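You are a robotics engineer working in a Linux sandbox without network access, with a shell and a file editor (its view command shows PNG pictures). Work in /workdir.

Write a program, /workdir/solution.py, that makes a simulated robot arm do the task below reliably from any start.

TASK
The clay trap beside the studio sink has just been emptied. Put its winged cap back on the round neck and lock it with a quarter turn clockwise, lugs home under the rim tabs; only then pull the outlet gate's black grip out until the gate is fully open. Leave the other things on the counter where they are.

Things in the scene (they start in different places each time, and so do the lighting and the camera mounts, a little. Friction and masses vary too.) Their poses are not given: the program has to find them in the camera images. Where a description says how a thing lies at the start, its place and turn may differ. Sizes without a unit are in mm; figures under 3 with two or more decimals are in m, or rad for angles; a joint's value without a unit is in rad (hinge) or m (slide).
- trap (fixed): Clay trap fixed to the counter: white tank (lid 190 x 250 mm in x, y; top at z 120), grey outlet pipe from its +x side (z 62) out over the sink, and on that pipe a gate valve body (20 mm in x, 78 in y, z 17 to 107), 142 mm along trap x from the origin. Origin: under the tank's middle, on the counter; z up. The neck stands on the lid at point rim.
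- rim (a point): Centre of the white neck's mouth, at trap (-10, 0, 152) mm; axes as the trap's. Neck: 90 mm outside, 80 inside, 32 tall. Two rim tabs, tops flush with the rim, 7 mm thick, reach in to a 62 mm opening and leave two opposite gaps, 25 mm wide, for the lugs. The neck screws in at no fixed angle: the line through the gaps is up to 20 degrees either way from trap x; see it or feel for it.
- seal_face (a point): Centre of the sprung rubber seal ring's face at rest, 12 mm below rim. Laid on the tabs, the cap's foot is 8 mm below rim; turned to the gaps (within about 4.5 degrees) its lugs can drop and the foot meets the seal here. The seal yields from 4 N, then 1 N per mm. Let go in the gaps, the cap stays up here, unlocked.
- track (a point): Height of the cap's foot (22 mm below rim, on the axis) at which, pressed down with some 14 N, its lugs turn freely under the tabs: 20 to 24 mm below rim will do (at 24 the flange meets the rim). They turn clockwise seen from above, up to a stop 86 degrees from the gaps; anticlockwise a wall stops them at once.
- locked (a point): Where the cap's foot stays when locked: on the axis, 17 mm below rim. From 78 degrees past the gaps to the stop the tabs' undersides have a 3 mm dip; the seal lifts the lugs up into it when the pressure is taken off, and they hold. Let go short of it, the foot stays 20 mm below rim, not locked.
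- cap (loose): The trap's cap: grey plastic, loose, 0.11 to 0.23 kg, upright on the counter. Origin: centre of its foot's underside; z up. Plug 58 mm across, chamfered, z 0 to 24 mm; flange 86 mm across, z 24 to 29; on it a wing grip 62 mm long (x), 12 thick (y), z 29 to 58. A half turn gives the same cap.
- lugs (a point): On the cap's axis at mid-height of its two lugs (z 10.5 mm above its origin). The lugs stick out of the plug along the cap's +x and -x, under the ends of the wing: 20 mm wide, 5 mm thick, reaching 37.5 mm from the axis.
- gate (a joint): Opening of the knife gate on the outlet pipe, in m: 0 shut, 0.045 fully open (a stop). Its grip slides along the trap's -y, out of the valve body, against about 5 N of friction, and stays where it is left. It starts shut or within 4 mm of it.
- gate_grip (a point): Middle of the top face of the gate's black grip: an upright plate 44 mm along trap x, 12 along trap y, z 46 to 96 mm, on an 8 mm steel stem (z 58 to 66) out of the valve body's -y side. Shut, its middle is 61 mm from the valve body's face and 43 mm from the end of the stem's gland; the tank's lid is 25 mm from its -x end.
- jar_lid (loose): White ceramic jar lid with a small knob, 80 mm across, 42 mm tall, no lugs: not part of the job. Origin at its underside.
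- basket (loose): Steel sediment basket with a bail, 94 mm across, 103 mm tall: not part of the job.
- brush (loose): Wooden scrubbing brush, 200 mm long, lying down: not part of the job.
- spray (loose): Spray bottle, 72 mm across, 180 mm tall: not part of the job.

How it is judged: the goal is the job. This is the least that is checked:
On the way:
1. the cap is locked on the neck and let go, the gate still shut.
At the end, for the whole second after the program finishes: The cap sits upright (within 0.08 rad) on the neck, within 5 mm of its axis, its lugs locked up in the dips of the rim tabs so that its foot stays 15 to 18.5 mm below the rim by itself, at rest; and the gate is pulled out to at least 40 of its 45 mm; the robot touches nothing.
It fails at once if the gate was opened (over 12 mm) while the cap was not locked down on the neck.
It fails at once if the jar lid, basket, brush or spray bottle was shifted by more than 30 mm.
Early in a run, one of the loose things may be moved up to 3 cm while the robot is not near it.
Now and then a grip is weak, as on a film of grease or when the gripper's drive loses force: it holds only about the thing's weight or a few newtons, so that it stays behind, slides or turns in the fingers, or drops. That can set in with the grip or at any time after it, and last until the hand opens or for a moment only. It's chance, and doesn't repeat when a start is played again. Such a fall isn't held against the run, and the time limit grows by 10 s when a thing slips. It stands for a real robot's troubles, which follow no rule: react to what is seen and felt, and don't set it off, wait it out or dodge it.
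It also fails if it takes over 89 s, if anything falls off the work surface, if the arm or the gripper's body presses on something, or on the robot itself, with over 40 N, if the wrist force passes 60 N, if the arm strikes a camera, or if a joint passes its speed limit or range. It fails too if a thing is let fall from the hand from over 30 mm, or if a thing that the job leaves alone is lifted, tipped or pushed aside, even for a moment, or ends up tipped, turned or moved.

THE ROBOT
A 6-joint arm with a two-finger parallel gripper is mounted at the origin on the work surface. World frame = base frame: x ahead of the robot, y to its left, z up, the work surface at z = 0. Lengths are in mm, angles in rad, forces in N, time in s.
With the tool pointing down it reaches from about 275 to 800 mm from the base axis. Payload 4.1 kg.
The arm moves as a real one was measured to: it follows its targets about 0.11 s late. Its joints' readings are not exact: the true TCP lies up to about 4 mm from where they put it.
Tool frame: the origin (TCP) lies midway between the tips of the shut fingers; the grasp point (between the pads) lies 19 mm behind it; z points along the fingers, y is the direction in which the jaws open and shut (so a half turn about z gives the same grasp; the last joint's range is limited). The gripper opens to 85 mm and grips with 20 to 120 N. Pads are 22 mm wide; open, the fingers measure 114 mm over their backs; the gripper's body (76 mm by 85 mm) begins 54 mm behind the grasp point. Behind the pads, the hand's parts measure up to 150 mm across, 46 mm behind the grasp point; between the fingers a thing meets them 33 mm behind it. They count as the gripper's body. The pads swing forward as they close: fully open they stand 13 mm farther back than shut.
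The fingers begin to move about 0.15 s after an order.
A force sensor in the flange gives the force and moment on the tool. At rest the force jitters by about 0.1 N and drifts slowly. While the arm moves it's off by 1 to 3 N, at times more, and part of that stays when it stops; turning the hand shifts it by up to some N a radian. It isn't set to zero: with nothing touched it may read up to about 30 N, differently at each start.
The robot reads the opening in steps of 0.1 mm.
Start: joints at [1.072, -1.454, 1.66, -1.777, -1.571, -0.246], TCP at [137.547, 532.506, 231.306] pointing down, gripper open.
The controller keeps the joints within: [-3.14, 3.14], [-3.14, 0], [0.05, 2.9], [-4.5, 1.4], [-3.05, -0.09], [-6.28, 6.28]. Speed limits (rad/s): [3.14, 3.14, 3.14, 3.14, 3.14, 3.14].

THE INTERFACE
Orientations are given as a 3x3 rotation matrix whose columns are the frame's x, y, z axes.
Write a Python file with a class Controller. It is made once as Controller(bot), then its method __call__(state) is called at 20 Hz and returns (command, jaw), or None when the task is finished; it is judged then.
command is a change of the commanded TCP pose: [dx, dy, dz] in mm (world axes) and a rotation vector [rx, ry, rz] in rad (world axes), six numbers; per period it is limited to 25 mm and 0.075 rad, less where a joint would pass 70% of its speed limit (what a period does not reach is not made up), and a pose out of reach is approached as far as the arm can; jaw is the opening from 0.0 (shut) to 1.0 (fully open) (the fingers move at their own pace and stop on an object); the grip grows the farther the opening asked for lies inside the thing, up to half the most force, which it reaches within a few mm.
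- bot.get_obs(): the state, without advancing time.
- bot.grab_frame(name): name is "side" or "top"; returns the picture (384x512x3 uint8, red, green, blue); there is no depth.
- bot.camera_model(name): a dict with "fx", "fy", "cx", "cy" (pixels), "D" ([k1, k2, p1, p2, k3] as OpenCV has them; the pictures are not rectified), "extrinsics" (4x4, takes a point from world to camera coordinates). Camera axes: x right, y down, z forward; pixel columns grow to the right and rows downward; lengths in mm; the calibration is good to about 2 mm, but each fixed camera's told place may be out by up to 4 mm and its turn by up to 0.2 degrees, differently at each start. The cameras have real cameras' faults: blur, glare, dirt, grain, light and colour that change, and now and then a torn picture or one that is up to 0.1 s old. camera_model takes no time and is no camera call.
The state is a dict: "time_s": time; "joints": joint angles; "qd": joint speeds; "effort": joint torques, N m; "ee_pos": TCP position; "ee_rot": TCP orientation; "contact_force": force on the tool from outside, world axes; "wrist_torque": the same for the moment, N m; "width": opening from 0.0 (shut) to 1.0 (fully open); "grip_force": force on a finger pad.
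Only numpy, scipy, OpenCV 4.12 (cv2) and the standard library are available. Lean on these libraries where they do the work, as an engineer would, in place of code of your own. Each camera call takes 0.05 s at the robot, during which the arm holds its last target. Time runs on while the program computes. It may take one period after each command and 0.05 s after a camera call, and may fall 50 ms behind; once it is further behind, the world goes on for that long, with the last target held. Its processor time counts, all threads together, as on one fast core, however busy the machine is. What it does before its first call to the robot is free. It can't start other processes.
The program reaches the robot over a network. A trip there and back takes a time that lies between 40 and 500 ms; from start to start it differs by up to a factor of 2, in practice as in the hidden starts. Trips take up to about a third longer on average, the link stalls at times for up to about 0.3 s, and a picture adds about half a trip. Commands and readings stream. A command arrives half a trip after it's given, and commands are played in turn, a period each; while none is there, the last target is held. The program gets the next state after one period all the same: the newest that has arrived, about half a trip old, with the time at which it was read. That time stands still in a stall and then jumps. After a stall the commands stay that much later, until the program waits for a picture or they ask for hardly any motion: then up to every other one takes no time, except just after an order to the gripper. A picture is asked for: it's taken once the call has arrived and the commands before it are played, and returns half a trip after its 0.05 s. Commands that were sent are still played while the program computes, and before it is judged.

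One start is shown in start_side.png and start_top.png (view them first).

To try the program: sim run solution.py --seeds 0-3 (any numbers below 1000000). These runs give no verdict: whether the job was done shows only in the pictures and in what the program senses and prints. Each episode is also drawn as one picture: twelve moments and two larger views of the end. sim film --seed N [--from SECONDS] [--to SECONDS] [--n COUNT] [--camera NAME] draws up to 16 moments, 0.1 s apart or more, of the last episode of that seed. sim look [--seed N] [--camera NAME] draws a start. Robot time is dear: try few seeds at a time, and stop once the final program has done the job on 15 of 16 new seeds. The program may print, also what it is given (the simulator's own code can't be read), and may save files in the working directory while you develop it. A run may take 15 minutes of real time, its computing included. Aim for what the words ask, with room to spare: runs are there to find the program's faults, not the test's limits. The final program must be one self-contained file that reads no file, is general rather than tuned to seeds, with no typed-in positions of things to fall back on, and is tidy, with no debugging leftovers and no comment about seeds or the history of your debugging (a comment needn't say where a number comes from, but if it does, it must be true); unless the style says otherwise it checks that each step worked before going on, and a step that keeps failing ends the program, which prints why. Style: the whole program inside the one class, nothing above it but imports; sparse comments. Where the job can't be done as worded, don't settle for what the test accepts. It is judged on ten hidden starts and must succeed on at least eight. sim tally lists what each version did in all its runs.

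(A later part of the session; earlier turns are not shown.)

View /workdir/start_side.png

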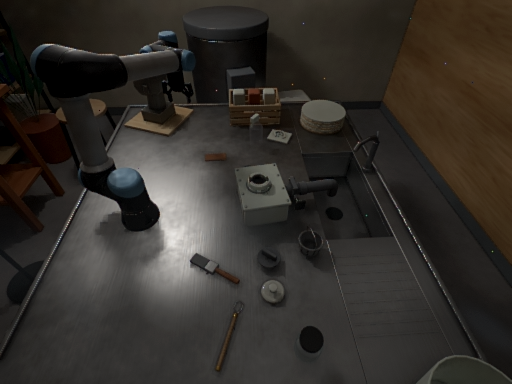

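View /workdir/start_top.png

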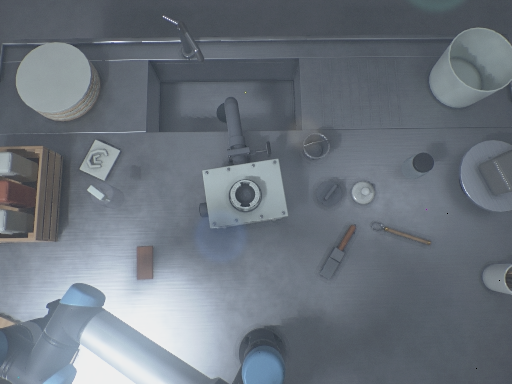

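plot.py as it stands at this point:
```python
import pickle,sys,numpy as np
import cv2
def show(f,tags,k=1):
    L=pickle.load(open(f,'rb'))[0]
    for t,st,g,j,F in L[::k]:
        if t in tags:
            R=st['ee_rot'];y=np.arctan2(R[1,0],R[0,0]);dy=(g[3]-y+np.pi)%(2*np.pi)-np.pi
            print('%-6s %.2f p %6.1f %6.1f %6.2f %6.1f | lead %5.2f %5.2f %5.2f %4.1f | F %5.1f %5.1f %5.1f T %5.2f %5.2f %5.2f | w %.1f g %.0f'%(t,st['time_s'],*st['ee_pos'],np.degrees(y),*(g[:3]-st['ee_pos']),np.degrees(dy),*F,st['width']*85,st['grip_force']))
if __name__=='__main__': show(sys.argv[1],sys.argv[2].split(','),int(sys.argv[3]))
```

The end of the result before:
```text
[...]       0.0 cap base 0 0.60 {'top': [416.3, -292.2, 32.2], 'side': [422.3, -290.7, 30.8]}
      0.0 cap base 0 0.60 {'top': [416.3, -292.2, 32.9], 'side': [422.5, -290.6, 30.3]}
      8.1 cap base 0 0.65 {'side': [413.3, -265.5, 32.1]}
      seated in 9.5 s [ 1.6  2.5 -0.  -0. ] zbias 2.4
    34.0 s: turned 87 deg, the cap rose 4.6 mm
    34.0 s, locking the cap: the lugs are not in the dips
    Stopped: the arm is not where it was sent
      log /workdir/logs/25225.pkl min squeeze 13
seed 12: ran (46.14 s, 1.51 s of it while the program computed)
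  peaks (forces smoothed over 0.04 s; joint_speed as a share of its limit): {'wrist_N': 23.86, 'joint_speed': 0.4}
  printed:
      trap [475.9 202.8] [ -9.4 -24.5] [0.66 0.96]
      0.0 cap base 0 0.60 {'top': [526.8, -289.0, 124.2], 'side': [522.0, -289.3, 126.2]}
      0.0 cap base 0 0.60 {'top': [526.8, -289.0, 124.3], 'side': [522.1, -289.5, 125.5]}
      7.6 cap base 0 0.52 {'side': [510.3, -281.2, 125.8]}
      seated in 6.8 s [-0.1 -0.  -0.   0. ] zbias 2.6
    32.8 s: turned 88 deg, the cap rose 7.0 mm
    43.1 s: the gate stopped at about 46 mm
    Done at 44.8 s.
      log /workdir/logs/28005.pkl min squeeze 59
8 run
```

```bash
cd /workdir; python3 plot.py logs/25225.pkl stand_ 12; python3 plot.py logs/25225.pkl seat,press,turn,confir 3 | tail -n +28 | cut -c1-140;  python3 plot.py logs/25218.pkl grasp_,carry,stand_ 2 | sed -n '42,75p'
```

```bash
cd /workdir; python3 plot.py logs/20959.pkl carry,seat 3 | head -110; ls pics
```

```text
stand_ 33.96 p  425.5  110.5 169.87 -115.2 | lead  0.00  0.00  0.00  0.0 | F   5.8  -0.0  -1.2 T -0.74 -0.93  0.19 | w 10.7 g 64
stand_ 34.56 p  425.5  110.5 169.87 -115.2 | lead  0.01 -0.00 10.08 -0.0 | F   2.9   1.5   1.1 T  0.08 -0.08 -0.20 | w 42.0 g 0
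stand_ 35.16 p  425.8  110.5 237.01 -115.2 | lead -0.36 -0.01 13.58  0.1 | F   2.5   1.4   1.1 T  0.09 -0.09 -0.19 | w 42.0 g 0
stand_ 35.75 p  420.5  114.8 259.04 -114.1 | lead -18.14 23.33  8.98  1.7 | F   3.3   1.2   1.7 T  0.04 -0.11 -0.20 | w 42.0 g 0
stand_ 36.36 p  346.9  218.8 270.04 -109.8 | lead -68.13 99.93 -8.50  2.1 | F   4.2   0.7   0.8 T -0.01 -0.13 -0.18 | w 42.0 g 0
stand_ 36.96 p  191.6  451.7 244.13 -105.5 | lead -46.75 69.67 -11.04  0.9 | F   2.0   2.5   0.3 T  0.17 -0.02 -0.18 | w 42.0 g 0
stand_ 37.56 p  138.1  531.6 231.38 -104.5 | lead -0.56  0.90 -0.07 -0.0 | F   2.7   1.6   1.4 T  0.08 -0.08 -0.19 | w 42.0 g 0
stand_ 38.16 p  138.1  531.6 231.41 -104.5 | lead -0.57  0.88 -0.10 -0.0 | F   2.6   1.5   1.4 T  0.09 -0.09 -0.18 | w 42.0 g 0
stand_ 38.75 p  138.1  531.6 231.41 -104.5 | lead -0.57  0.88 -0.10 -0.0 | F   2.5   1.3   1.4 T  0.08 -0.09 -0.18 | w 42.0 g 0
stand_ 39.36 p  138.1  531.6 231.41 -104.5 | lead -0.58  0.88 -0.10 -0.0 | F   2.5   1.4   1.3 T  0.08 -0.08 -0.18 | w 42.0 g 0
stand_ 39.96 p  138.1  531.6 231.41 -104.5 | lead -0.58  0.88 -0.10 -0.0 | F   2.5   1.4   1.4 T  0.08 -0.09 -0.18 | w 42.0 g 0
seat   20.46 p  418.1  108.1 188.27  -28.6 | lead  0.08 -0.00 -2.44  0.0 | F   0.3   0.4   0.1 T  0.01 -0.01 -0.00 | w 10.7 g 64
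seat   20.60 p  418.1  108.1 187.10  -28.6 | lead  0.08 -0.01 -2.49 -0.0 | F  -0.0   0.2   0.4 T  0.02 -0.01  0.00 | w 10.7 g 64
seat   20.75 p  418.1  108.1 186.03  -28.6 | lead  0.08 -0.01 -1.42 -0.0 | F   0.1   0.4   0.2 T  0.00 -0.01  0.01 | w 10.7 g 64
seat   20.91 p  418.3  108.1 184.97  -28.6 | lead -0.13 -0.05 -1.11 -0.0 | F   1.7   0.9   2.4 T  0.23 -0.46  0.00 | w 10.7 g 65
seat   21.06 p  418.5  108.1 184.54  -28.6 | lead -0.29 -0.07 -1.42 -0.0 | F   2.6   1.6   4.4 T  0.38 -0.72  0.00 | w 10.7 g 65
seat   21.21 p  418.7  108.2 184.04  -28.6 | lead -0.24  0.31 -1.68 -0.0 | F   4.0   2.8   6.3 T  0.59 -1.06 -0.01 | w 10.7 g 65
seat   21.35 p  419.0  108.3 183.52  -28.6 | lead  0.04  0.73 -1.46 -0.0 | F   5.0   2.7   7.5 T  0.58 -1.33  0.01 | w 10.7 g 65
seat   21.51 p  419.3  108.7 182.64  -28.6 | lead  0.21  0.62 -1.33 -0.0 | F   6.0   1.1   1.2 T  0.28 -1.84  0.00 | w 10.7 g 65
seat   21.66 p  419.5  109.2 181.96  -28.6 | lead  0.01  0.19 -1.40  0.0 | F   3.1   0.8   1.1 T  0.09 -0.95  0.02 | w 10.7 g 65
seat   21.81 p  419.7  109.4 181.12  -28.6 | lead -0.10  0.01 -1.31  0.0 | F   1.7   0.8   1.0 T  0.10 -0.66  0.01 | w 10.7 g 65
seat   21.96 p  419.7  109.4 180.34  -28.6 | lead -0.13 -0.01 -1.29  0.0 | F   1.7   0.9   0.7 T  0.10 -0.62  0.00 | w 10.7 g 65
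seat   22.11 p  419.7  109.4 179.60  -28.6 | lead -0.14 -0.01 -1.29  0.0 | F   1.8   0.8   1.0 T  0.11 -0.62 -0.00 | w 10.7 g 65
seat   22.26 p  419.7  109.4 178.86  -28.6 | lead -0.13 -0.02 -1.30 -0.0 | F   2.5   0.7   0.8 T  0.11 -0.61 -0.01 | w 10.7 g 65
seat   22.41 p  419.7  109.4 178.11  -28.6 | lead -0.11 -0.01 -1.09  0.0 | F   2.4   0.8   1.0 T  0.11 -0.64  0.00 | w 10.7 g 65
seat   22.56 p  419.7  109.4 177.65  -28.6 | lead -0.11 -0.00 -1.38  0.0 | F   2.2   0.7   0.9 T  0.10 -0.59 -0.01 | w 10.7 g 65
seat   22.71 p  419.8  109.4 176.90  -28.6 | lead -0.12 -0.01 -1.38  0.0 | F   0.9   0.8   3.1 T  0.15 -0.33 -0.01 | w 10.7 g 65
seat   22.86 p  419.8  109.4 176.30  -28.6 | lead -0.09  0.15 -1.53 -0.0 | F   0.3   0.9   4.7 T  0.12 -0.03 -0.01 | w 10.7 g 65
seat   23.01 p  419.8  109.4 175.58  -28.6 | lead -0.07  0.75 -1.56 -0.0 | F  -0.4   0.9   5.6 T  0.13  0.07 -0.00 | w 10.7 g 65
seat   23.16 p  419.8  109.7 174.84  -28.6 | lead -0.29  1.11 -1.57  0.0 | F  -1.0  -1.2   6.0 T -0.47  0.32 -0.04 | w 10.7 g 65
seat   23.31 p  419.9  110.1 174.15  -28.6 | lead -0.61  1.22 -1.63  0.0 | F  -0.4  -2.3   6.6 T -0.87  0.04 -0.05 | w 10.7 g 65
seat   23.46 p  419.8  110.6 173.51  -28.6 | lead -0.76  1.04 -1.74  0.0 | F   0.8  -2.3   6.7 T -1.01 -0.27 -0.06 | w 10.7 g 65
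seat   23.61 p  419.7  110.9 172.90  -28.6 | lead -0.64  0.65 -1.21  0.0 | F   1.4  -4.9   8.0 T -1.75 -0.59 -0.05 | w 10.7 g 66
seat   23.75 p  419.7  110.9 172.46  -28.6 | lead -0.56  0.43 -0.82  0.0 | F   1.8  -5.6   8.6 T -1.92 -0.66 -0.06 | w 10.7 g 66
seat   23.91 p  419.7  110.8 172.33  -28.6 | lead -0.55  0.37 -0.75  0.0 | F   1.4  -5.1   8.8 T -1.76 -0.60 -0.05 | w 10.7 g 66
seat   24.06 p  419.8  110.8 172.26  -28.6 | lead -0.53  0.30 -0.73  0.0 | F   1.2  -4.3   8.4 T -1.48 -0.55 -0.04 | w 10.7 g 66
seat   24.21 p  419.8  110.7 172.19  -28.6 | lead -0.52  0.28 -0.72  0.0 | F   1.4  -3.2   8.2 T -1.23 -0.51 -0.03 | w 10.7 g 66
seat   24.36 p  419.8  110.7 172.12  -28.6 | lead -0.51  0.28 -0.71  0.0 | F   0.9  -2.8   8.4 T -1.04 -0.47 -0.04 | w 10.7 g 66
seat   24.51 p  419.8  110.6 172.05  -28.6 | lead -0.51  0.28 -0.70  0.0 | F   0.7  -2.6   8.6 T -0.94 -0.44 -0.03 | w 10.7 g 66
seat   24.66 p  419.8  110.6 171.98  -28.6 | lead -0.51  0.27 -0.69  0.0 | F   0.5  -2.5   8.7 T -0.88 -0.41 -0.02 | w 10.7 g 66
seat   24.81 p  419.8  110.6 171.93  -28.6 | lead -0.51  0.27 -0.69  0.0 | F   0.7  -2.0   8.4 T -0.84 -0.38 -0.03 | w 10.7 g 66
seat   24.96 p  419.8  110.6 171.87  -28.6 | lead -0.50  0.27 -0.69  0.0 | F   0.7  -2.2   8.4 T -0.82 -0.39 -0.03 | w 10.7 g 66
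seat   25.11 p  419.8  110.6 171.82  -28.6 | lead -0.50  0.27 -0.70  0.0 | F   0.8  -2.1   8.1 T -0.79 -0.36 -0.03 | w 10.7 g 66
seat   25.26 p  419.8  110.6 171.76  -28.6 | lead -0.50  0.26 -0.69  0.0 | F   0.5  -1.9   8.5 T -0.80 -0.36 -0.03 | w 10.7 g 66
seat   25.41 p  419.8  110.6 171.70  -28.6 | lead -0.50  0.26 -0.69  0.0 | F   0.6  -1.9   8.6 T -0.77 -0.35 -0.05 | w 10.7 g 66
seat   25.56 p  419.8  110.6 171.65  -28.6 | lead -0.50  0.26 -0.68  0.0 | F   0.2  -2.2   8.9 T -0.77 -0.35 -0.04 | w 10.7 g 66
seat   25.70 p  419.8  110.6 171.59  -28.6 | lead -0.50  0.26 -0.68  0.0 | F   0.4  -1.8   8.9 T -0.75 -0.34 -0.03 | w 10.7 g 66
seat   25.86 p  419.8  110.6 171.54  -28.6 | lead -0.50  0.26 -0.68  0.0 | F   0.6  -1.9   8.8 T -0.75 -0.32 -0.04 | w 10.7 g 66
press  26.01 p  419.8  110.6 171.50  -28.6 | lead -0.50  0.25 -1.45  0.0 | F   0.6  -2.0   8.8 T -0.73 -0.32 -0.02 | w 10.7 g 66
press  26.16 p  419.8  110.6 171.36  -28.6 | lead -0.51  0.26 -2.51  0.0 | F   0.3  -2.0   9.2 T -0.73 -0.27 -0.04 | w 10.7 g 66
press  26.31 p  419.8  110.6 170.40  -28.6 | lead -0.51  0.25 -2.35  0.0 | F  -0.4  -2.1  10.1 T -0.72 -0.17 -0.03 | w 10.7 g 66
press  26.46 p  419.8  110.6 169.25  -28.6 | lead -0.52  0.24 -1.58  0.0 | F  -0.7  -1.6  11.3 T -0.71 -0.04 -0.04 | w 10.7 g 66
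press  26.61 p  419.8  110.6 168.67  -28.6 | lead -0.53  0.24 -1.38  0.0 | F  -0.9  -1.6  11.6 T -0.69  0.04 -0.05 | w 10.7 g 66
press  26.76 p  419.8  110.6 168.31  -28.6 | lead -0.52  0.24 -1.39  0.0 | F  -0.9  -1.6  11.9 T -0.71  0.08 -0.05 | w 10.7 g 66
press  26.91 p  419.8  110.6 167.95  -28.6 | lead -0.53  0.24 -1.40  0.0 | F  -1.0  -1.6  12.2 T -0.69  0.12 -0.04 | w 10.7 g 66
press  27.06 p  419.8  110.6 167.59  -28.6 | lead -0.54  0.24 -1.42  0.0 | F  -1.4  -1.9  12.6 T -0.71  0.18 -0.05 | w 10.7 g 66
press  27.21 p  419.8  110.6 167.24  -28.6 | lead -0.55  0.23 -1.44  0.0 | F  -1.8  -1.4  12.9 T -0.69  0.23 -0.04 | w 10.7 g 66
press  27.36 p  419.8  110.6 166.88  -28.6 | lead -0.55  0.22 -1.45  0.0 | F  -1.7  -1.3  13.1 T -0.69  0.25 -0.05 | w 10.7 g 66
press  27.51 p  419.8  110.6 166.52  -28.6 | lead -0.56  0.22 -1.47  0.0 | F  -1.6  -1.5  13.8 T -0.69  0.31 -0.05 | w 10.7 g 66
press  27.66 p  419.8  110.6 166.16  -28.6 | lead -0.58  0.22 -1.49  0.0 | F  -2.0  -1.4  13.7 T -0.68  0.33 -0.05 | w 10.7 g 66
press  27.81 p  419.8  110.6 165.80  -28.6 | lead -0.60  0.20 -1.50  0.0 | F  -2.2  -1.6  14.2 T -0.66  0.37 -0.06 | w 10.7 g 66
press  27.96 p  419.8  110.6 165.45  -28.6 | lead -0.61  0.19 -1.53  0.0 | F  -2.3  -1.1  14.6 T -0.63  0.37 -0.05 | w 10.7 g 66
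turn   28.11 p  419.8  110.6 165.18  -28.6 | lead -0.63  0.17 -0.01  0.0 | F  -4.4  -0.6  18.7 T -0.54  0.94 -0.07 | w 10.7 g 67
turn   28.26 p  419.8  110.6 165.01  -28.6 | lead -0.63  0.14  0.17  0.0 | F  -7.0  -0.0  23.3 T -0.47  1.56 -0.08 | w 10.7 g 68
turn   28.41 p  419.8  110.6 165.89  -28.6 | lead -0.60  0.19 -0.66 -1.6 | F  -2.3  -1.1  14.2 T -0.55  0.33 -0.03 | w 10.7 g 67
turn   28.56 p  419.8  110.6 166.03  -28.6 | lead -0.62  0.19 -0.65 -6.3 | F  -1.8  -0.8  13.9 T -0.55  0.17 -0.03 | w 10.7 g 67
turn   28.70 p  420.0  110.8 166.24  -31.1 | lead -0.81 -0.03 -0.74 -8.5 | F   1.8   2.3  13.3 T  0.36 -0.72  0.11 | w 10.7 g 66
turn   28.86 p  420.2  110.8 166.54  -35.9 | lead -0.97  0.02 -0.98 -8.4 | F   4.6   1.4  13.4 T  0.17 -1.46  0.17 | w 10.7 g 66
turn   29.01 p  420.4  110.7 166.66  -40.7 | lead -0.93  0.13 -1.09 -8.4 | F   5.0   1.4  11.7 T -0.14 -1.76  0.15 | w 10.7 g 66
turn   29.16 p  420.4  110.7 166.63  -45.4 | lead -0.84  0.15 -1.06 -8.4 | F   4.8   1.8  10.8 T -0.14 -1.67  0.12 | w 10.7 g 66
turn   29.31 p  420.5  110.8 166.58  -50.1 | lead -0.76  0.12 -0.98 -8.4 | F   4.5   2.3  11.2 T  0.06 -1.38  0.10 | w 10.7 g 66
turn   29.45 p  420.5  110.9 166.54  -54.6 | lead -0.70  0.09 -0.92 -8.6 | F   4.1   3.0  11.1 T  0.23 -1.18  0.09 | w 10.7 g 66
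turn   29.61 p  420.6  111.0 166.54  -59.6 | lead -0.70  0.08 -0.88 -8.4 | F   3.8   2.6  10.8 T  0.24 -1.15  0.07 | w 10.7 g 66
turn   29.75 p  420.8  111.0 166.58  -64.0 | lead -0.72  0.14 -0.89 -8.6 | F   5.6   2.8   9.9 T  0.07 -1.58  0.08 | w 10.7 g 66
turn   29.91 p  421.0  111.0 166.63  -69.0 | lead -0.70  0.23 -0.93 -8.4 | F   7.0   2.3   9.3 T -0.20 -1.91  0.08 | w 10.7 g 66
turn   30.06 p  421.1  111.1 166.63  -73.8 | lead -0.63  0.25 -0.92 -8.4 | F   6.4   1.5   9.6 T -0.28 -1.77  0.07 | w 10.7 g 66
turn   30.21 p  421.4  111.1 166.66  -78.5 | lead -0.67  0.25 -0.94 -8.4 | F   7.8   1.9   8.2 T -0.32 -2.14  0.07 | w 10.7 g 66
turn   30.36 p  421.6  111.2 166.67  -83.2 | lead -0.63  0.28 -0.95 -8.4 | F   7.7   1.1   8.9 T -0.44 -2.15  0.06 | w 10.7 g 66
turn   30.51 p  422.0  111.1 166.71  -87.9 | lead -0.64  0.34 -0.99 -8.4 | F   8.9   1.1   7.9 T -0.68 -2.34  0.05 | w 10.7 g 66
turn   30.66 p  422.2  111.2 166.72  -92.7 | lead -0.60  0.34 -1.01 -8.4 | F   8.8   0.3   9.2 T -0.70 -2.24  0.03 | w 10.7 g 66
turn   30.81 p  422.5  111.2 166.70  -97.4 | lead -0.56  0.30 -0.99 -8.4 | F   8.1   0.7   9.4 T -0.64 -1.99  0.01 | w 10.7 g 66
turn   30.96 p  422.8  111.2 166.72 -102.1 | lead -0.60  0.30 -1.03 -3.6 | F   8.9   0.3  10.1 T -0.66 -1.94 -0.01 | w 10.7 g 66
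turn   31.11 p  423.1  111.2 166.74 -105.4 | lead -0.57  0.30 -1.05 -1.6 | F   6.9   0.6  12.1 T -0.69 -1.39 -0.07 | w 10.7 g 66
turn   31.25 p  423.2  111.3 166.70 -106.1 | lead -0.56  0.29 -1.02 -2.1 | F   5.1  -0.3  12.6 T -0.70 -0.89 -0.08 | w 10.7 g 66
turn   31.41 p  423.4  111.3 166.67 -107.3 | lead -0.62  0.26 -0.99 -2.1 | F   4.6   0.3  13.0 T -0.65 -0.73 -0.09 | w 10.7 g 66
turn   31.56 p  423.5  111.3 166.67 -108.5 | lead -0.65  0.26 -0.98 -2.1 | F   4.7   0.6  12.8 T -0.62 -0.75 -0.09 | w 10.7 g 66
turn   31.71 p  423.7  111.3 166.68 -109.7 | lead -0.65  0.26 -0.99 -2.1 | F   5.2   0.3  13.2 T -0.61 -0.79 -0.08 | w 10.7 g 66
turn   31.86 p  423.8  111.3 166.69 -110.9 | lead -0.64  0.27 -1.00 -2.1 | F   5.3   0.1  13.0 T -0.66 -0.87 -0.06 | w 10.7 g 66
turn   32.01 p  424.1  111.2 166.74 -112.1 | lead -0.69  0.32 -1.06 -2.1 | F   7.3  -0.9  12.5 T -0.96 -1.30  0.01 | w 10.7 g 66
turn   32.16 p  424.4  111.1 166.79 -113.3 | lead -0.72  0.40 -1.14 -2.1 | F   9.1  -2.9  11.6 T -1.41 -1.85  0.10 | w 10.7 g 66
turn   32.31 p  424.8  110.9 166.86 -114.5 | lead -0.74  0.46 -1.24 -2.1 | F  10.5  -4.8  10.9 T -1.92 -2.34  0.17 | w 10.7 g 66
turn   32.46 p  425.1  110.7 166.85 -115.7 | lead -0.68  0.43 -1.27 -2.1 | F   9.3  -4.6  11.9 T -1.99 -2.11  0.53 | w 10.7 g 67
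turn   32.61 p  425.3  110.7 166.82 -116.8 | lead -0.91  0.49 -1.24  1.6 | F   6.8  -4.1  14.7 T -1.77 -1.29  0.96 | w 10.7 g 70
confir 32.76 p  425.4  110.6 166.77 -116.0 | lead -0.92  0.47 -0.78  0.8 | F   5.0  -3.0  15.2 T -1.59 -0.77  0.48 | w 10.7 g 67
confir 32.91 p  425.4  110.6 166.73 -115.3 | lead -0.72  0.38 -0.15  0.1 | F   5.1  -2.6  13.7 T -1.48 -0.72  0.23 | w 10.7 g 67
confir 33.06 p  425.3  110.6 166.94 -115.2 | lead -0.48  0.35  0.24 -0.0 | F   6.0  -2.8   8.2 T -1.42 -1.03  0.22 | w 10.7 g 66
confir 33.20 p  425.4  110.5 167.35 -115.2 | lead -0.35  0.32  0.43 -0.0 | F   5.5  -1.7   8.0 T -1.23 -0.87  0.22 | w 10.7 g 66
confir 33.36 p  425.4  110.5 167.88 -115.2 | lead -0.28  0.29  0.50 -0.0 | F   4.4  -1.7   7.3 T -1.11 -0.60  0.20 | w 10.7 g 66
confir 33.50 p  425.5  110.5 168.37 -115.2 | lead -0.23  0.28  0.61 -0.0 | F   3.9  -1.5   6.4 T -1.08 -0.39  0.22 | w 10.7 g 66
confir 33.66 p  425.5  110.5 168.92 -115.2 | lead -0.19  0.27  0.66 -0.0 | F   3.7  -1.4   5.7 T -1.00 -0.23  0.21 | w 10.7 g 66
confir 33.81 p  425.5  110.5 169.46 -115.2 | lead -0.15  0.26  0.72 -0.0 | F   2.9  -1.3   5.1 T -0.94 -0.16  0.19 | w 10.7 g 65
grasp_ 12.77 p  644.8 -288.5  32.49  110.2 | lead -0.00 -0.01 -0.00 -0.0 | F   0.2  -0.1  -0.1 T -0.01 -0.01 -0.01 | w 18.5 g 0
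grasp_ 12.88 p  644.8 -288.5  32.50  110.2 | lead -0.02 -0.02 -0.01 -0.0 | F   0.4   0.0  -0.1 T  0.02 -0.06  0.02 | w 12.2 g 0
grasp_ 12.98 p  644.9 -288.6  32.64  110.2 | lead -0.09  0.04 -0.15 -0.0 | F   0.3   0.0   1.1 T  0.00 -0.04 -0.01 | w 11.0 g 60
grasp_ 13.07 p  644.9 -288.6  32.64  110.2 | lead -0.09  0.04 -0.15 -0.0 | F   0.3  -0.1   1.2 T  0.00 -0.04  0.02 | w 11.0 g 60
grasp_ 13.18 p  644.9 -288.6  32.64  110.2 | lead -0.09  0.04 -0.15 -0.0 | F   0.4  -0.1   1.1 T  0.01 -0.04  0.01 | w 11.0 g 60
carry  13.28 p  644.9 -288.6  32.65  110.2 | lead -0.09  0.04  3.89 -0.0 | F   0.1  -0.3  -1.0 T -0.06  0.00 -0.00 | w 11.2 g 45
carry  13.38 p  644.8 -288.6  32.55  110.2 | lead -0.05  0.01 15.78 -0.0 | F   0.5  -0.3   0.2 T -0.01 -0.07  0.02 | w 11.7 g 17
carry  13.47 p  644.7 -288.5  32.75  110.2 | lead  0.08 -0.07 34.08 -0.0 | F  -0.4   0.2  -2.2 T  0.00 -0.01  0.01 | w 11.7 g 16
carry  13.57 p  644.5 -288.4  36.72  110.2 | lead  0.27 -0.17 53.64  0.0 | F  -0.2   0.4  -3.2 T  0.02 -0.02  0.00 | w 11.7 g 14
carry  13.67 p  644.5 -288.4  46.68  110.2 | lead  0.26 -0.16 70.19  0.0 | F  -0.0  -0.0  -2.2 T  0.02  0.04  0.00 | w 11.7 g 10
carry  13.78 p  644.6 -288.5  65.77  110.2 | lead  0.14 -0.08 78.21  0.0 | F  -0.3   0.6  -0.5 T  0.01  0.01  0.00 | w 6.7 g 0
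stand_ 13.88 p  644.8 -288.6  88.86  110.2 | lead -0.07  0.04 -12.05 -0.0 | F  -0.1   0.4  -0.4 T  0.01  0.00  0.00 | w 0.0 g 0
stand_ 13.98 p  644.9 -288.6 117.21  110.2 | lead -0.19  0.12 -40.40 -0.0 | F   0.7  -0.3  -0.0 T -0.01  0.01  0.01 | w 0.0 g 0
stand_ 14.07 p  646.2 -289.4 131.77  110.2 | lead -1.42  0.90 -54.96 -0.0 | F   0.4  -0.1   6.9 T -0.03 -0.11  0.00 | w 0.0 g 0
stand_ 14.18 p  644.7 -288.5 121.00  110.2 | lead  0.03 -0.03 -44.19 -0.0 | F  -0.3  -0.1  -1.3 T  0.02  0.03 -0.00 | w 4.7 g 0
stand_ 14.28 p  644.7 -288.5 119.04  110.2 | lead  0.04 -0.04 -42.23 -0.0 | F   0.1   0.2  -0.1 T  0.00  0.00 -0.00 | w 20.7 g 0
stand_ 14.38 p  644.8 -288.5 118.98  110.2 | lead -0.02 -0.01 -42.16 -0.0 | F   0.2   0.1   0.0 T  0.02  0.00 -0.01 | w 34.3 g 0
stand_ 14.47 p  644.8 -288.5 118.99  110.2 | lead -0.03  0.01 -36.95 -0.0 | F   0.1   0.0  -0.3 T  0.00 -0.01  0.01 | w 42.0 g 0
stand_ 14.57 p  644.8 -288.5 118.98  110.2 | lead -0.02  0.01 -21.91 -0.0 | F   0.1   0.1  -0.2 T -0.01  0.00  0.00 | w 42.0 g 0
stand_ 14.67 p  644.7 -288.5 119.25  110.2 | lead  0.03 -0.03  0.86  0.0 | F   0.4  -0.3  -0.6 T  0.00  0.00  0.00 | w 42.0 g 0
stand_ 14.77 p  644.6 -288.4 123.86  110.2 | lead  0.16 -0.12 24.51  0.0 | F   0.2  -0.4  -1.3 T  0.00  0.01  0.00 | w 42.0 g 0
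stand_ 14.88 p  644.6 -288.4 138.81  110.2 | lead  0.12 -0.08 39.63  0.0 | F  -0.2  -0.4  -0.2 T  0.00  0.00  0.00 | w 42.0 g 0
stand_ 14.97 p  644.8 -288.5 161.02  110.2 | lead -0.02  0.01 45.68  0.0 | F   0.8   0.9  -1.5 T -0.00 -0.01 -0.02 | w 42.0 g 0
stand_ 15.07 p  644.9 -288.7 188.64  110.2 | lead -0.18  0.12 41.11 -0.0 | F  -0.8   1.5  -2.0 T  0.02 -0.01 -0.00 | w 42.0 g 0
stand_ 15.18 p  645.0 -288.7 218.30  110.2 | lead -0.31  0.19 26.48 -0.0 | F   0.8  -0.1   0.4 T  0.01  0.01  0.00 | w 42.0 g 0
stand_ 15.28 p  645.1 -288.8 246.43  110.2 | lead -0.35  0.22  3.57 -0.0 | F   0.5   0.1  -0.4 T  0.02  0.01  0.01 | w 42.0 g 0
stand_ 15.38 p  645.1 -288.7 269.61  110.2 | lead -1.02  1.87 -19.43 -0.1 | F  -0.2   0.1  -0.1 T  0.01  0.01  0.01 | w 42.0 g 0
stand_ 15.47 p  645.0 -288.7 285.04  110.2 | lead -3.07  6.81 -34.33 -0.3 | F  -0.3  -0.3   0.1 T  0.02 -0.00  0.01 | w 42.0 g 0
stand_ 15.57 p  644.9 -288.4 291.27  110.2 | lead -6.46 14.80 -39.69 -0.6 | F   0.4   0.1   0.3 T -0.01 -0.02  0.00 | w 42.0 g 0
stand_ 15.68 p  643.8 -286.4 292.21  110.1 | lead -10.32 24.19 -39.45 -0.9 | F   0.4  -0.3  -0.5 T -0.03 -0.01  0.00 | w 42.0 g 0
stand_ 15.78 p  641.9 -281.9 292.75  110.0 | lead -14.70 34.23 -38.54 -1.3 | F  -0.2  -0.6   0.2 T -0.05 -0.03  0.01 | w 42.0 g 0
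stand_ 15.88 p  638.2 -273.1 293.69  109.6 | lead -18.64 42.87 -37.82 -1.6 | F   0.2  -1.3  -0.4 T -0.04 -0.01  0.01 | w 42.0 g 0
stand_ 15.97 p  633.7 -262.7 294.77  109.2 | lead -23.26 52.71 -37.07 -2.0 | F   0.8  -0.5  -0.4 T -0.05 -0.02  0.02 | w 42.0 g 0
stand_ 16.07 p  627.6 -248.4 296.23  108.7 | lead -27.51 61.25 -36.59 -2.3 | F  -0.1  -0.5   0.0 T -0.05 -0.04  0.01 | w 42.0 g 0
```

```text
carry  12.57 p  476.5  -74.6  31.96    1.8 | lead -0.07  0.09  0.87  0.0 | F  -0.9   0.2   2.6 T -0.09  0.31 -0.03 | w 10.8 g 59
carry  12.72 p  476.4  -74.5  32.03    1.8 | lead  0.01  0.07 15.63  0.0 | F  -0.4  -0.4  -0.9 T -0.20  0.11 -0.00 | w 10.8 g 59
carry  12.86 p  476.1  -74.3  37.59    1.8 | lead  0.32 -0.12 39.82  0.0 | F   0.2   0.0  -4.0 T -0.03 -0.05 -0.02 | w 10.8 g 58
carry  13.01 p  476.2  -74.4  58.59    1.8 | lead  0.21 -0.08 57.61  0.0 | F  -0.9  -0.6  -3.4 T -0.04 -0.05 -0.00 | w 10.8 g 58
carry  13.17 p  476.5  -74.5  94.44    1.8 | lead -0.06  0.04 61.90  0.0 | F  -0.5   1.0  -4.2 T -0.04 -0.05  0.00 | w 10.8 g 58
carry  13.32 p  476.7  -74.6 134.36    1.8 | lead -0.25  0.11 55.51 -0.0 | F   0.2   0.7  -3.1 T -0.03 -0.10  0.01 | w 10.8 g 58
carry  13.47 p  476.7  -74.6 172.01    1.8 | lead -0.30  0.12 38.15 -0.0 | F  -0.2  -0.1  -1.2 T -0.04 -0.07  0.01 | w 10.8 g 58
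carry  13.62 p  476.7  -74.6 199.93    1.8 | lead -0.30  0.72 14.29 -0.1 | F  -0.3   0.4  -2.0 T -0.05 -0.07  0.01 | w 10.8 g 58
carry  13.76 p  476.6  -74.4 212.37    1.8 | lead -1.09  9.83  1.84 -0.8 | F   0.5  -0.6  -1.6 T -0.07 -0.07  0.00 | w 10.8 g 58
carry  13.91 p  476.0  -70.7 214.01    1.4 | lead -2.41 25.83  0.20 -2.0 | F   0.3  -1.1  -2.2 T -0.16 -0.07 -0.00 | w 10.8 g 58
carry  14.07 p  474.7  -56.2 214.05    0.3 | lead -3.76 40.12  0.17 -3.1 | F  -0.2  -1.4  -2.9 T -0.16 -0.06 -0.00 | w 10.8 g 58
carry  14.22 p  472.5  -32.3 214.04   -1.6 | lead -4.94 52.16  0.17 -4.0 | F  -0.4  -0.4  -2.0 T -0.13 -0.08 -0.04 | w 10.8 g 58
carry  14.36 p  469.8   -2.1 214.10   -3.9 | lead -6.04 62.64  0.12 -4.9 | F   0.8  -1.4  -2.3 T -0.14 -0.07 -0.05 | w 10.8 g 58
carry  14.52 p  466.0   38.2 214.09   -7.1 | lead -6.32 65.04  0.12 -5.1 | F  -0.1  -0.3  -1.9 T -0.10 -0.05 -0.11 | w 10.8 g 58
carry  14.67 p  462.1   79.9 214.12  -10.3 | lead -6.36 65.00  0.10 -5.1 | F   0.4  -1.0  -2.0 T -0.11 -0.05 -0.14 | w 10.8 g 58
carry  14.81 p  458.4  119.9 214.12  -13.4 | lead -6.15 62.86  0.09 -4.9 | F  -0.3  -2.2  -2.6 T -0.07 -0.04 -0.18 | w 10.8 g 58
carry  14.97 p  454.3  162.2 214.14  -16.7 | lead -5.07 51.95  0.08 -4.1 | F   1.1  -0.7  -2.2 T -0.09 -0.05 -0.25 | w 10.8 g 58
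carry  15.11 p  451.1  195.5 214.13  -19.3 | lead -4.02 41.57  0.09 -3.3 | F  -0.0  -0.5  -2.6 T -0.08 -0.04 -0.28 | w 10.8 g 58
carry  15.26 p  448.4  223.7 214.10  -21.5 | lead -2.49 26.24  0.12 -2.1 | F  -0.5  -0.8  -2.5 T -0.06 -0.05 -0.33 | w 10.8 g 58
seat   15.41 p  446.5  242.5 214.07  -23.0 | lead -0.87  9.93  0.14 -0.8 | F   0.4  -0.3  -2.4 T  0.09 -0.03 -0.34 | w 10.8 g 58
seat   15.55 p  445.9  248.7 214.06  -23.5 | lead -0.25  3.66  0.16 -0.3 | F   0.5  -1.5  -2.5 T -0.15 -0.06 -0.36 | w 10.8 g 58
seat   15.72 p  445.6  252.2 214.06  -23.8 | lead  0.07  0.20  0.16 -0.0 | F   0.6  -1.5  -2.1 T -0.15 -0.04 -0.34 | w 10.8 g 58
seat   15.87 p  445.6  252.4 214.07  -23.8 | lead  0.07  0.03  0.14 -0.0 | F   0.7  -1.7  -2.1 T -0.16 -0.05 -0.35 | w 10.8 g 58
seat   16.00 p  445.6  252.4 214.08  -23.8 | lead  0.07  0.03  0.14  0.0 | F   0.5  -1.9  -2.2 T -0.17 -0.05 -0.35 | w 10.8 g 58
seat   16.16 p  445.6  252.4 214.08  -23.8 | lead  0.07  0.03 -1.21  0.0 | F   0.0   0.1   0.1 T  0.00  0.00  0.00 | w 10.8 g 58
seat   16.32 p  445.6  252.4 213.64  -23.8 | lead  0.05  0.02 -2.12 -0.0 | F  -0.0  -0.1   0.1 T  0.00  0.01 -0.01 | w 10.8 g 58
seat   16.45 p  445.6  252.4 212.49  -23.8 | lead  0.06  0.03 -2.32  0.0 | F   0.4   0.3   0.1 T -0.00 -0.01 -0.02 | w 10.8 g 58
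seat   16.62 p  445.6  252.4 210.99  -23.8 | lead  0.07  0.02 -2.17 -0.0 | F   0.1   0.5   0.1 T  0.02 -0.02 -0.02 | w 10.8 g 58
seat   16.77 p  445.6  252.4 209.64  -23.8 | lead  0.07  0.03 -2.18  0.0 | F  -0.1   0.2   0.8 T  0.02  0.00  0.01 | w 10.8 g 58
seat   16.91 p  445.6  252.4 208.36  -23.8 | lead  0.07  0.02 -2.25 -0.0 | F  -0.2   0.6   0.5 T  0.04  0.01  0.00 | w 10.8 g 58
seat   17.06 p  445.6  252.4 207.02  -23.8 | lead  0.07  0.03 -2.25  0.0 | F   0.0   0.4   0.5 T  0.01  0.02 -0.01 | w 10.8 g 58
seat   17.21 p  445.6  252.4 205.67  -23.8 | lead  0.07  0.03 -2.25  0.0 | F   0.1   0.6   0.2 T  0.04  0.00 -0.02 | w 10.8 g 58
seat   17.35 p  445.6  252.4 204.39  -23.8 | lead  0.07  0.03 -2.32  0.0 | F  -0.1   0.6   0.3 T  0.04  0.00  0.01 | w 10.8 g 58
seat   17.51 p  445.6  252.4 202.97  -23.8 | lead  0.07  0.03 -2.25  0.0 | F   0.3   0.4   0.2 T  0.03 -0.01  0.00 | w 10.8 g 58
seat   17.67 p  445.6  252.4 201.54  -23.8 | lead  0.07  0.02 -2.17 -0.0 | F  -0.2   0.6   0.1 T  0.02 -0.00 -0.01 | w 10.8 g 58
seat   17.81 p  445.6  252.4 200.27  -23.8 | lead  0.07  0.03 -2.25  0.0 | F  -0.2   0.6  -0.1 T  0.02 -0.01 -0.00 | w 10.8 g 58
seat   17.97 p  445.6  252.4 198.84  -23.8 | lead  0.08  0.02 -2.17 -0.0 | F   0.1   0.6  -0.2 T  0.02  0.00 -0.00 | w 10.8 g 58
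seat   18.12 p  445.6  252.4 197.49  -23.8 | lead  0.07  0.02 -2.18  0.0 | F   0.1   0.3   0.3 T  0.01 -0.01 -0.00 | w 10.8 g 58
seat   18.27 p  445.6  252.4 196.14  -23.8 | lead  0.07  0.03 -2.17  0.0 | F  -0.1   0.5   0.1 T  0.02 -0.01 -0.02 | w 10.8 g 58
seat   18.42 p  445.6  252.4 194.79  -23.8 | lead  0.07  0.03 -2.17  0.0 | F   0.1   0.6   0.7 T  0.04  0.01  0.00 | w 10.8 g 58
seat   18.57 p  445.6  252.4 193.45  -23.8 | lead  0.07  0.03 -2.18  0.0 | F   0.3   0.7   0.4 T  0.05  0.02 -0.01 | w 10.8 g 58
seat   18.72 p  445.6  252.4 192.09  -23.8 | lead  0.07  0.03 -2.18  0.0 | F  -0.2   0.7   0.5 T  0.04  0.00 -0.02 | w 10.8 g 58
seat   18.87 p  445.6  252.4 190.74  -23.8 | lead  0.07  0.02 -2.18  0.0 | F   0.2   0.5   0.3 T  0.03 -0.01 -0.00 | w 10.8 g 58
seat   19.02 p  445.6  252.4 189.39  -23.8 | lead  0.08  0.02 -2.18  0.0 | F   0.1   0.9   0.4 T  0.05  0.01  0.01 | w 10.8 g 58
seat   19.17 p  445.6  252.4 188.05  -23.8 | lead  0.07  0.03 -2.18  0.0 | F  -0.3   0.4   0.3 T  0.05  0.01 -0.01 | w 10.8 g 58
seat   19.32 p  445.6  252.4 186.69  -23.8 | lead  0.08  0.02 -1.73 -0.0 | F   0.0   0.4   0.5 T  0.03 -0.00 -0.00 | w 10.8 g 58
seat   19.46 p  445.6  252.4 185.42  -23.8 | lead  0.08  0.03 -0.95  0.0 | F   0.5   0.5   0.2 T  0.04 -0.00 -0.02 | w 10.8 g 58
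seat   19.62 p  445.6  252.4 184.77  -23.8 | lead  0.08  0.03 -1.06 -0.0 | F   0.1   0.9   0.6 T  0.05 -0.00 -0.02 | w 10.8 g 58
seat   19.77 p  445.6  252.4 184.15  -23.8 | lead  0.04  0.04 -1.18  0.0 | F   0.1  -0.1   3.1 T -0.09  0.06 -0.01 | w 10.8 g 59
seat   19.92 p  445.8  252.4 183.93  -23.8 | lead  0.21 -0.00 -1.23  0.0 | F  -2.0  -1.8  11.9 T -0.44  0.93  0.05 | w 10.8 g 60
seat   20.07 p  446.1  252.4 183.78  -23.8 | lead  0.47 -0.28 -0.94  0.0 | F  -4.1  -2.6  18.6 T -0.63  1.65  0.08 | w 10.8 g 61
seat   20.21 p  446.4  252.4 183.75  -23.8 | lead  0.55 -0.57 -0.77 -0.0 | F  -1.8  -1.6  13.4 T -0.39  0.85  0.07 | w 10.8 g 60
seat   20.37 p  446.7  252.2 183.65  -23.8 | lead  0.74 -0.59 -0.59 -0.0 | F  -4.5   0.9  14.5 T  0.26  1.64  0.06 | w 10.8 g 61
seat   20.52 p  447.2  252.0 183.69  -23.8 | lead  0.77 -0.40 -0.58 -0.0 | F  -3.3   2.3  12.4 T  0.50  1.37 -0.01 | w 10.8 g 60
seat   20.66 p  447.6  251.9 183.69  -23.8 | lead  0.86 -0.16 -0.56 -0.0 | F  -3.7   1.3  12.1 T  0.42  1.35  0.01 | w 10.8 g 60
seat   20.80 p  448.1  251.9 183.70  -23.8 | lead  0.91 -0.15 -0.55 -0.0 | F  -3.8   0.5  11.7 T  0.15  1.37  0.04 | w 10.8 g 60
seat   20.97 p  448.7  251.9 183.70  -23.8 | lead  0.84 -0.24 -0.54 -0.0 | F  -3.7   0.4  11.4 T  0.14  1.33  0.04 | w 10.8 g 60
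seat   21.12 p  449.2  251.9 183.69  -23.8 | lead  0.83 -0.33 -0.53 -0.0 | F  -3.5   0.8  11.0 T  0.21  1.26  0.03 | w 10.8 g 60
seat   21.27 p  449.7  251.8 183.69  -23.8 | lead  0.86 -0.37 -0.53 -0.0 | F  -3.0   1.0  10.9 T  0.31  1.23  0.02 | w 10.8 g 60
seat   21.42 p  450.2  251.8 183.69  -23.8 | lead  0.90 -0.28 -0.53 -0.0 | F  -3.3   1.1  10.4 T  0.32  1.21  0.01 | w 10.8 g 60
seat   21.57 p  450.7  251.7 183.68  -23.8 | lead  0.91 -0.18 -0.53 -0.0 | F  -3.1   1.0  10.7 T  0.28  1.22  0.02 | w 10.8 g 60
seat   21.72 p  451.3  251.7 183.67  -23.8 | lead  0.89 -0.17 -0.53 -0.0 | F  -3.4   0.6  10.6 T  0.20  1.23  0.03 | w 10.8 g 60
seat   21.87 p  451.8  251.7 183.66  -23.8 | lead  0.89 -0.17 -0.53 -0.0 | F  -3.1   0.8  10.1 T  0.20  1.24  0.03 | w 10.8 g 60
seat   22.02 p  452.4  251.7 183.65  -23.8 | lead  0.90 -0.22 -0.53 -0.0 | F  -3.1   0.6  10.4 T  0.22  1.22  0.04 | w 10.8 g 60
seat   22.17 p  452.9  251.7 183.64  -23.8 | lead  0.89 -0.26 -0.54 -0.0 | F  -3.2   0.8  10.2 T  0.22  1.22  0.05 | w 10.8 g 60
seat   22.32 p  453.4  251.7 183.63  -23.8 | lead  0.88 -0.21 -0.54 -0.0 | F  -3.5   1.1  10.4 T  0.29  1.23  0.04 | w 10.8 g 60
seat   22.46 p  454.0  251.6 183.62  -23.8 | lead  0.91 -0.22 -0.55 -0.0 | F  -3.2   0.7  10.6 T  0.26  1.22  0.05 | w 10.8 g 60
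seat   22.62 p  454.5  251.6 183.61  -23.8 | lead  0.83 -0.38 -0.55 -0.0 | F  -3.7   0.7  10.5 T  0.25  1.26  0.04 | w 10.8 g 60
seat   22.77 p  455.1  251.6 183.60  -23.8 | lead  0.77 -0.38 -0.55 -0.0 | F  -3.2   1.4  10.5 T  0.36  1.23  0.05 | w 10.8 g 60
seat   22.91 p  455.5  251.5 183.59  -23.8 | lead  0.86 -0.18 -0.56 -0.0 | F  -3.4   1.4  10.1 T  0.43  1.20  0.04 | w 10.8 g 60
seat   23.07 p  456.0  251.4 183.58  -23.8 | lead  0.85 -0.13 -0.57 -0.0 | F  -3.4   0.6  10.2 T  0.28  1.22  0.05 | w 10.8 g 60
seat   23.22 p  456.6  251.5 183.57  -23.8 | lead  0.76 -0.39 -0.57 -0.0 | F  -3.7   0.5  10.7 T  0.21  1.24  0.08 | w 10.8 g 60
seat   23.36 p  457.0  251.5 183.56  -23.8 | lead  0.60 -0.59 -0.57 -0.0 | F  -3.4   0.9  10.6 T  0.38  1.22  0.05 | w 10.8 g 60
seat   23.51 p  457.4  251.3 183.55  -23.8 | lead  0.65 -0.67 -0.58 -0.0 | F  -3.1   1.6  10.3 T  0.58  1.17  0.02 | w 10.8 g 60
seat   23.66 p  457.8  251.2 183.53  -23.8 | lead  0.70 -0.71 -0.58 -0.0 | F  -3.0   1.9   9.9 T  0.66  1.12  0.00 | w 10.8 g 60
seat   23.82 p  458.3  250.9 183.52  -23.8 | lead  0.68 -0.74 -0.59 -0.0 | F  -3.2   2.0  10.0 T  0.65  1.13  0.01 | w 10.8 g 60
seat   23.96 p  458.6  250.7 183.51  -23.8 | lead  0.70 -0.75 -0.59 -0.0 | F  -3.3   2.0  10.6 T  0.69  1.12  0.01 | w 10.8 g 60
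seat   24.11 p  459.1  250.5 183.48  -23.8 | lead  0.63 -0.76 -0.59 -0.0 | F  -3.0   1.9  10.1 T  0.69  1.13  0.01 | w 10.8 g 60
seat   24.27 p  459.5  250.2 183.47  -23.8 | lead  0.63 -0.87 -0.59 -0.0 | F  -3.3   1.8  10.3 T  0.72  1.13  0.02 | w 10.8 g 60
seat   24.42 p  459.9  250.0 183.45  -23.8 | lead  0.63 -0.94 -0.60 -0.0 | F  -3.0   2.0   9.9 T  0.78  1.11 -0.00 | w 10.8 g 60
seat   24.56 p  460.3  249.7 183.44  -23.8 | lead  0.70 -0.87 -0.61 -0.0 | F  -2.9   2.4   9.9 T  0.82  1.07 -0.01 | w 10.8 g 60
seat   24.72 p  460.7  249.3 183.41  -23.8 | lead  0.79 -0.61 -0.61 -0.0 | F  -3.0   2.6  10.1 T  0.79  1.12  0.00 | w 10.8 g 60
seat   24.87 p  461.2  249.1 183.38  -23.8 | lead  0.85 -0.51 -0.59 -0.0 | F  -3.1   1.4  10.2 T  0.63  1.22  0.01 | w 10.8 g 60
seat   25.01 p  461.7  249.0 183.36  -23.8 | lead  0.86 -0.52 -0.58 -0.0 | F  -3.4   1.4  10.6 T  0.53  1.27  0.04 | w 10.8 g 60
seat   25.17 p  462.2  248.9 183.35  -23.8 | lead  0.82 -0.60 -0.58 -0.0 | F  -3.2   1.4  10.2 T  0.57  1.22  0.04 | w 10.8 g 60
seat   25.32 p  462.7  248.7 183.33  -23.8 | lead  0.80 -0.67 -0.58 -0.0 | F  -3.2   1.7  10.1 T  0.62  1.20  0.03 | w 10.8 g 60
seat   25.47 p  463.2  248.5 183.32  -23.8 | lead  0.78 -0.71 -0.59 -0.0 | F  -2.9   2.0  10.0 T  0.70  1.17  0.03 | w 10.8 g 60
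seat   25.61 p  463.7  248.3 183.29  -23.8 | lead  0.82 -0.69 -0.58 -0.0 | F  -3.1   2.3  10.0 T  0.73  1.16  0.03 | w 10.8 g 60
seat   25.77 p  464.2  248.1 183.26  -23.8 | lead  0.84 -0.60 -0.57 -0.0 | F  -2.9   2.0  10.1 T  0.74  1.15  0.04 | w 10.8 g 60
seat   25.91 p  464.6  247.9 183.24  -23.8 | lead  0.83 -0.66 -0.58 -0.0 | F  -3.2   1.9  10.0 T  0.68  1.19  0.04 | w 10.8 g 60
seat   26.06 p  465.1  247.7 183.13  -23.8 | lead  0.82 -0.73 -0.52 -0.0 | F  -3.0   1.8   9.1 T  0.65  1.03  0.04 | w 10.8 g 60
seat   26.21 p  465.6  247.5 183.10  -23.8 | lead  0.76 -0.84 -0.53 -0.0 | F  -2.7   2.1   9.1 T  0.70  0.99  0.04 | w 10.8 g 60
seat   26.37 p  466.1  247.2 183.07  -23.8 | lead  0.72 -0.81 -0.56 -0.0 | F  -1.8   2.4   8.4 T  0.76  0.82  0.01 | w 10.8 g 60
seat   26.52 p  466.6  246.9 183.02  -23.8 | lead  0.83 -0.65 -0.56 -0.0 | F  -2.1   2.4   8.6 T  0.79  0.86  0.00 | w 10.8 g 60
seat   26.67 p  467.0  246.7 182.94  -23.8 | lead  0.90 -0.53 -0.54 -0.0 | F  -2.3   2.2   8.6 T  0.71  1.00  0.03 | w 10.8 g 60
seat   26.81 p  467.5  246.5 182.86  -23.8 | lead  0.94 -0.47 -0.52 -0.0 | F  -2.8   1.6   8.3 T  0.55  1.01  0.05 | w 10.8 g 60
seat   26.97 p  468.1  246.3 182.75  -23.8 | lead  0.96 -0.41 -0.48 -0.0 | F  -2.6   1.6   7.5 T  0.55  0.99  0.04 | w 10.8 g 60
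seat   27.12 p  468.7  246.0 182.50  -23.8 | lead  0.73 -0.12 -0.76 -0.0 | F   0.1  -0.3   1.4 T -0.22 -0.07  0.01 | w 10.8 g 59
seat   27.27 p  469.2  245.8 182.12  -23.8 | lead  0.23  0.05 -1.13  0.0 | F  -0.2   0.3   0.9 T -0.15 -0.01  0.03 | w 10.8 g 59
seat   27.41 p  469.5  245.7 181.57  -23.8 | lead -0.06  0.14 -1.33  0.0 | F   0.7  -1.1   2.6 T -0.37 -0.09  0.06 | w 10.8 g 59
seat   27.56 p  469.7  245.6 181.03  -23.8 | lead -0.05  0.30 -1.54  0.0 | F   1.1  -2.7   5.3 T -0.77 -0.20  0.08 | w 10.8 g 59
carry  44.82 p  444.9  253.8 171.14  -19.7 | lead -0.10 -0.07  8.72 -0.0 | F   0.0   0.6   2.2 T  0.09  0.03 -0.02 | w 11.0 g 60
carry  44.97 p  444.7  253.7 172.99  -19.7 | lead  0.15  0.03 26.28  0.0 | F  -0.2   0.7  -3.6 T  0.00 -0.01 -0.00 | w 11.0 g 59
carry  45.12 p  444.7  253.7 187.35  -19.7 | lead  0.15  0.05 25.81  0.0 | F   0.1  -0.3  -2.5 T -0.01 -0.04 -0.02 | w 11.0 g 59
carry  45.27 p  444.9  253.7 204.68  -19.7 | lead  0.37 -0.67  9.54 -2.0 | F  -0.2   0.3  -2.0 T -0.01 -0.02 -0.01 | w 11.0 g 59
seat   45.42 p  445.0  253.6 213.54  -20.1 | lead  0.71 -1.23  0.68 -3.7 | F   0.6   0.3  -1.7 T  0.00 -0.01 -0.01 | w 11.0 g 59
seat   45.58 p  445.5  252.6 214.07  -23.0 | lead  0.21 -0.23  0.14 -0.8 | F   0.3   0.3  -2.4 T -0.02 -0.03 -0.07 | w 11.0 g 59
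seat   45.72 p  445.6  252.4 214.06  -23.7 | lead  0.10  0.02  0.15 -0.1 | F   0.3   0.3  -1.8 T -0.02 -0.02 -0.06 | w 11.0 g 59
seat   45.88 p  445.6  252.4 214.06  -23.8 | lead  0.10  0.03  0.16 -0.0 | F   0.1   0.4  -2.2 T -0.00 -0.01 -0.09 | w 11.0 g 59
seat   46.02 p  445.6  252.4 214.07  -23.8 | lead  0.09  0.03 -0.75  0.0 | F   0.1   0.0   0.2 T -0.01  0.01  0.02 | w 11.0 g 59
film_37_4.png
film_38_4.png
film_42_0.png
film_42_1.png
film_42_2.png
film_42_3.png
film_50_10.png
film_50_11.png
film_50_12.png
film_50_5.png
film_50_6.png
film_50_7.png
film_50_8.png
film_50_9.png
look_1.png
Exception ignored on flushing sys.stdout:
BrokenPipeError: [Errno 32] Broken pipe
```

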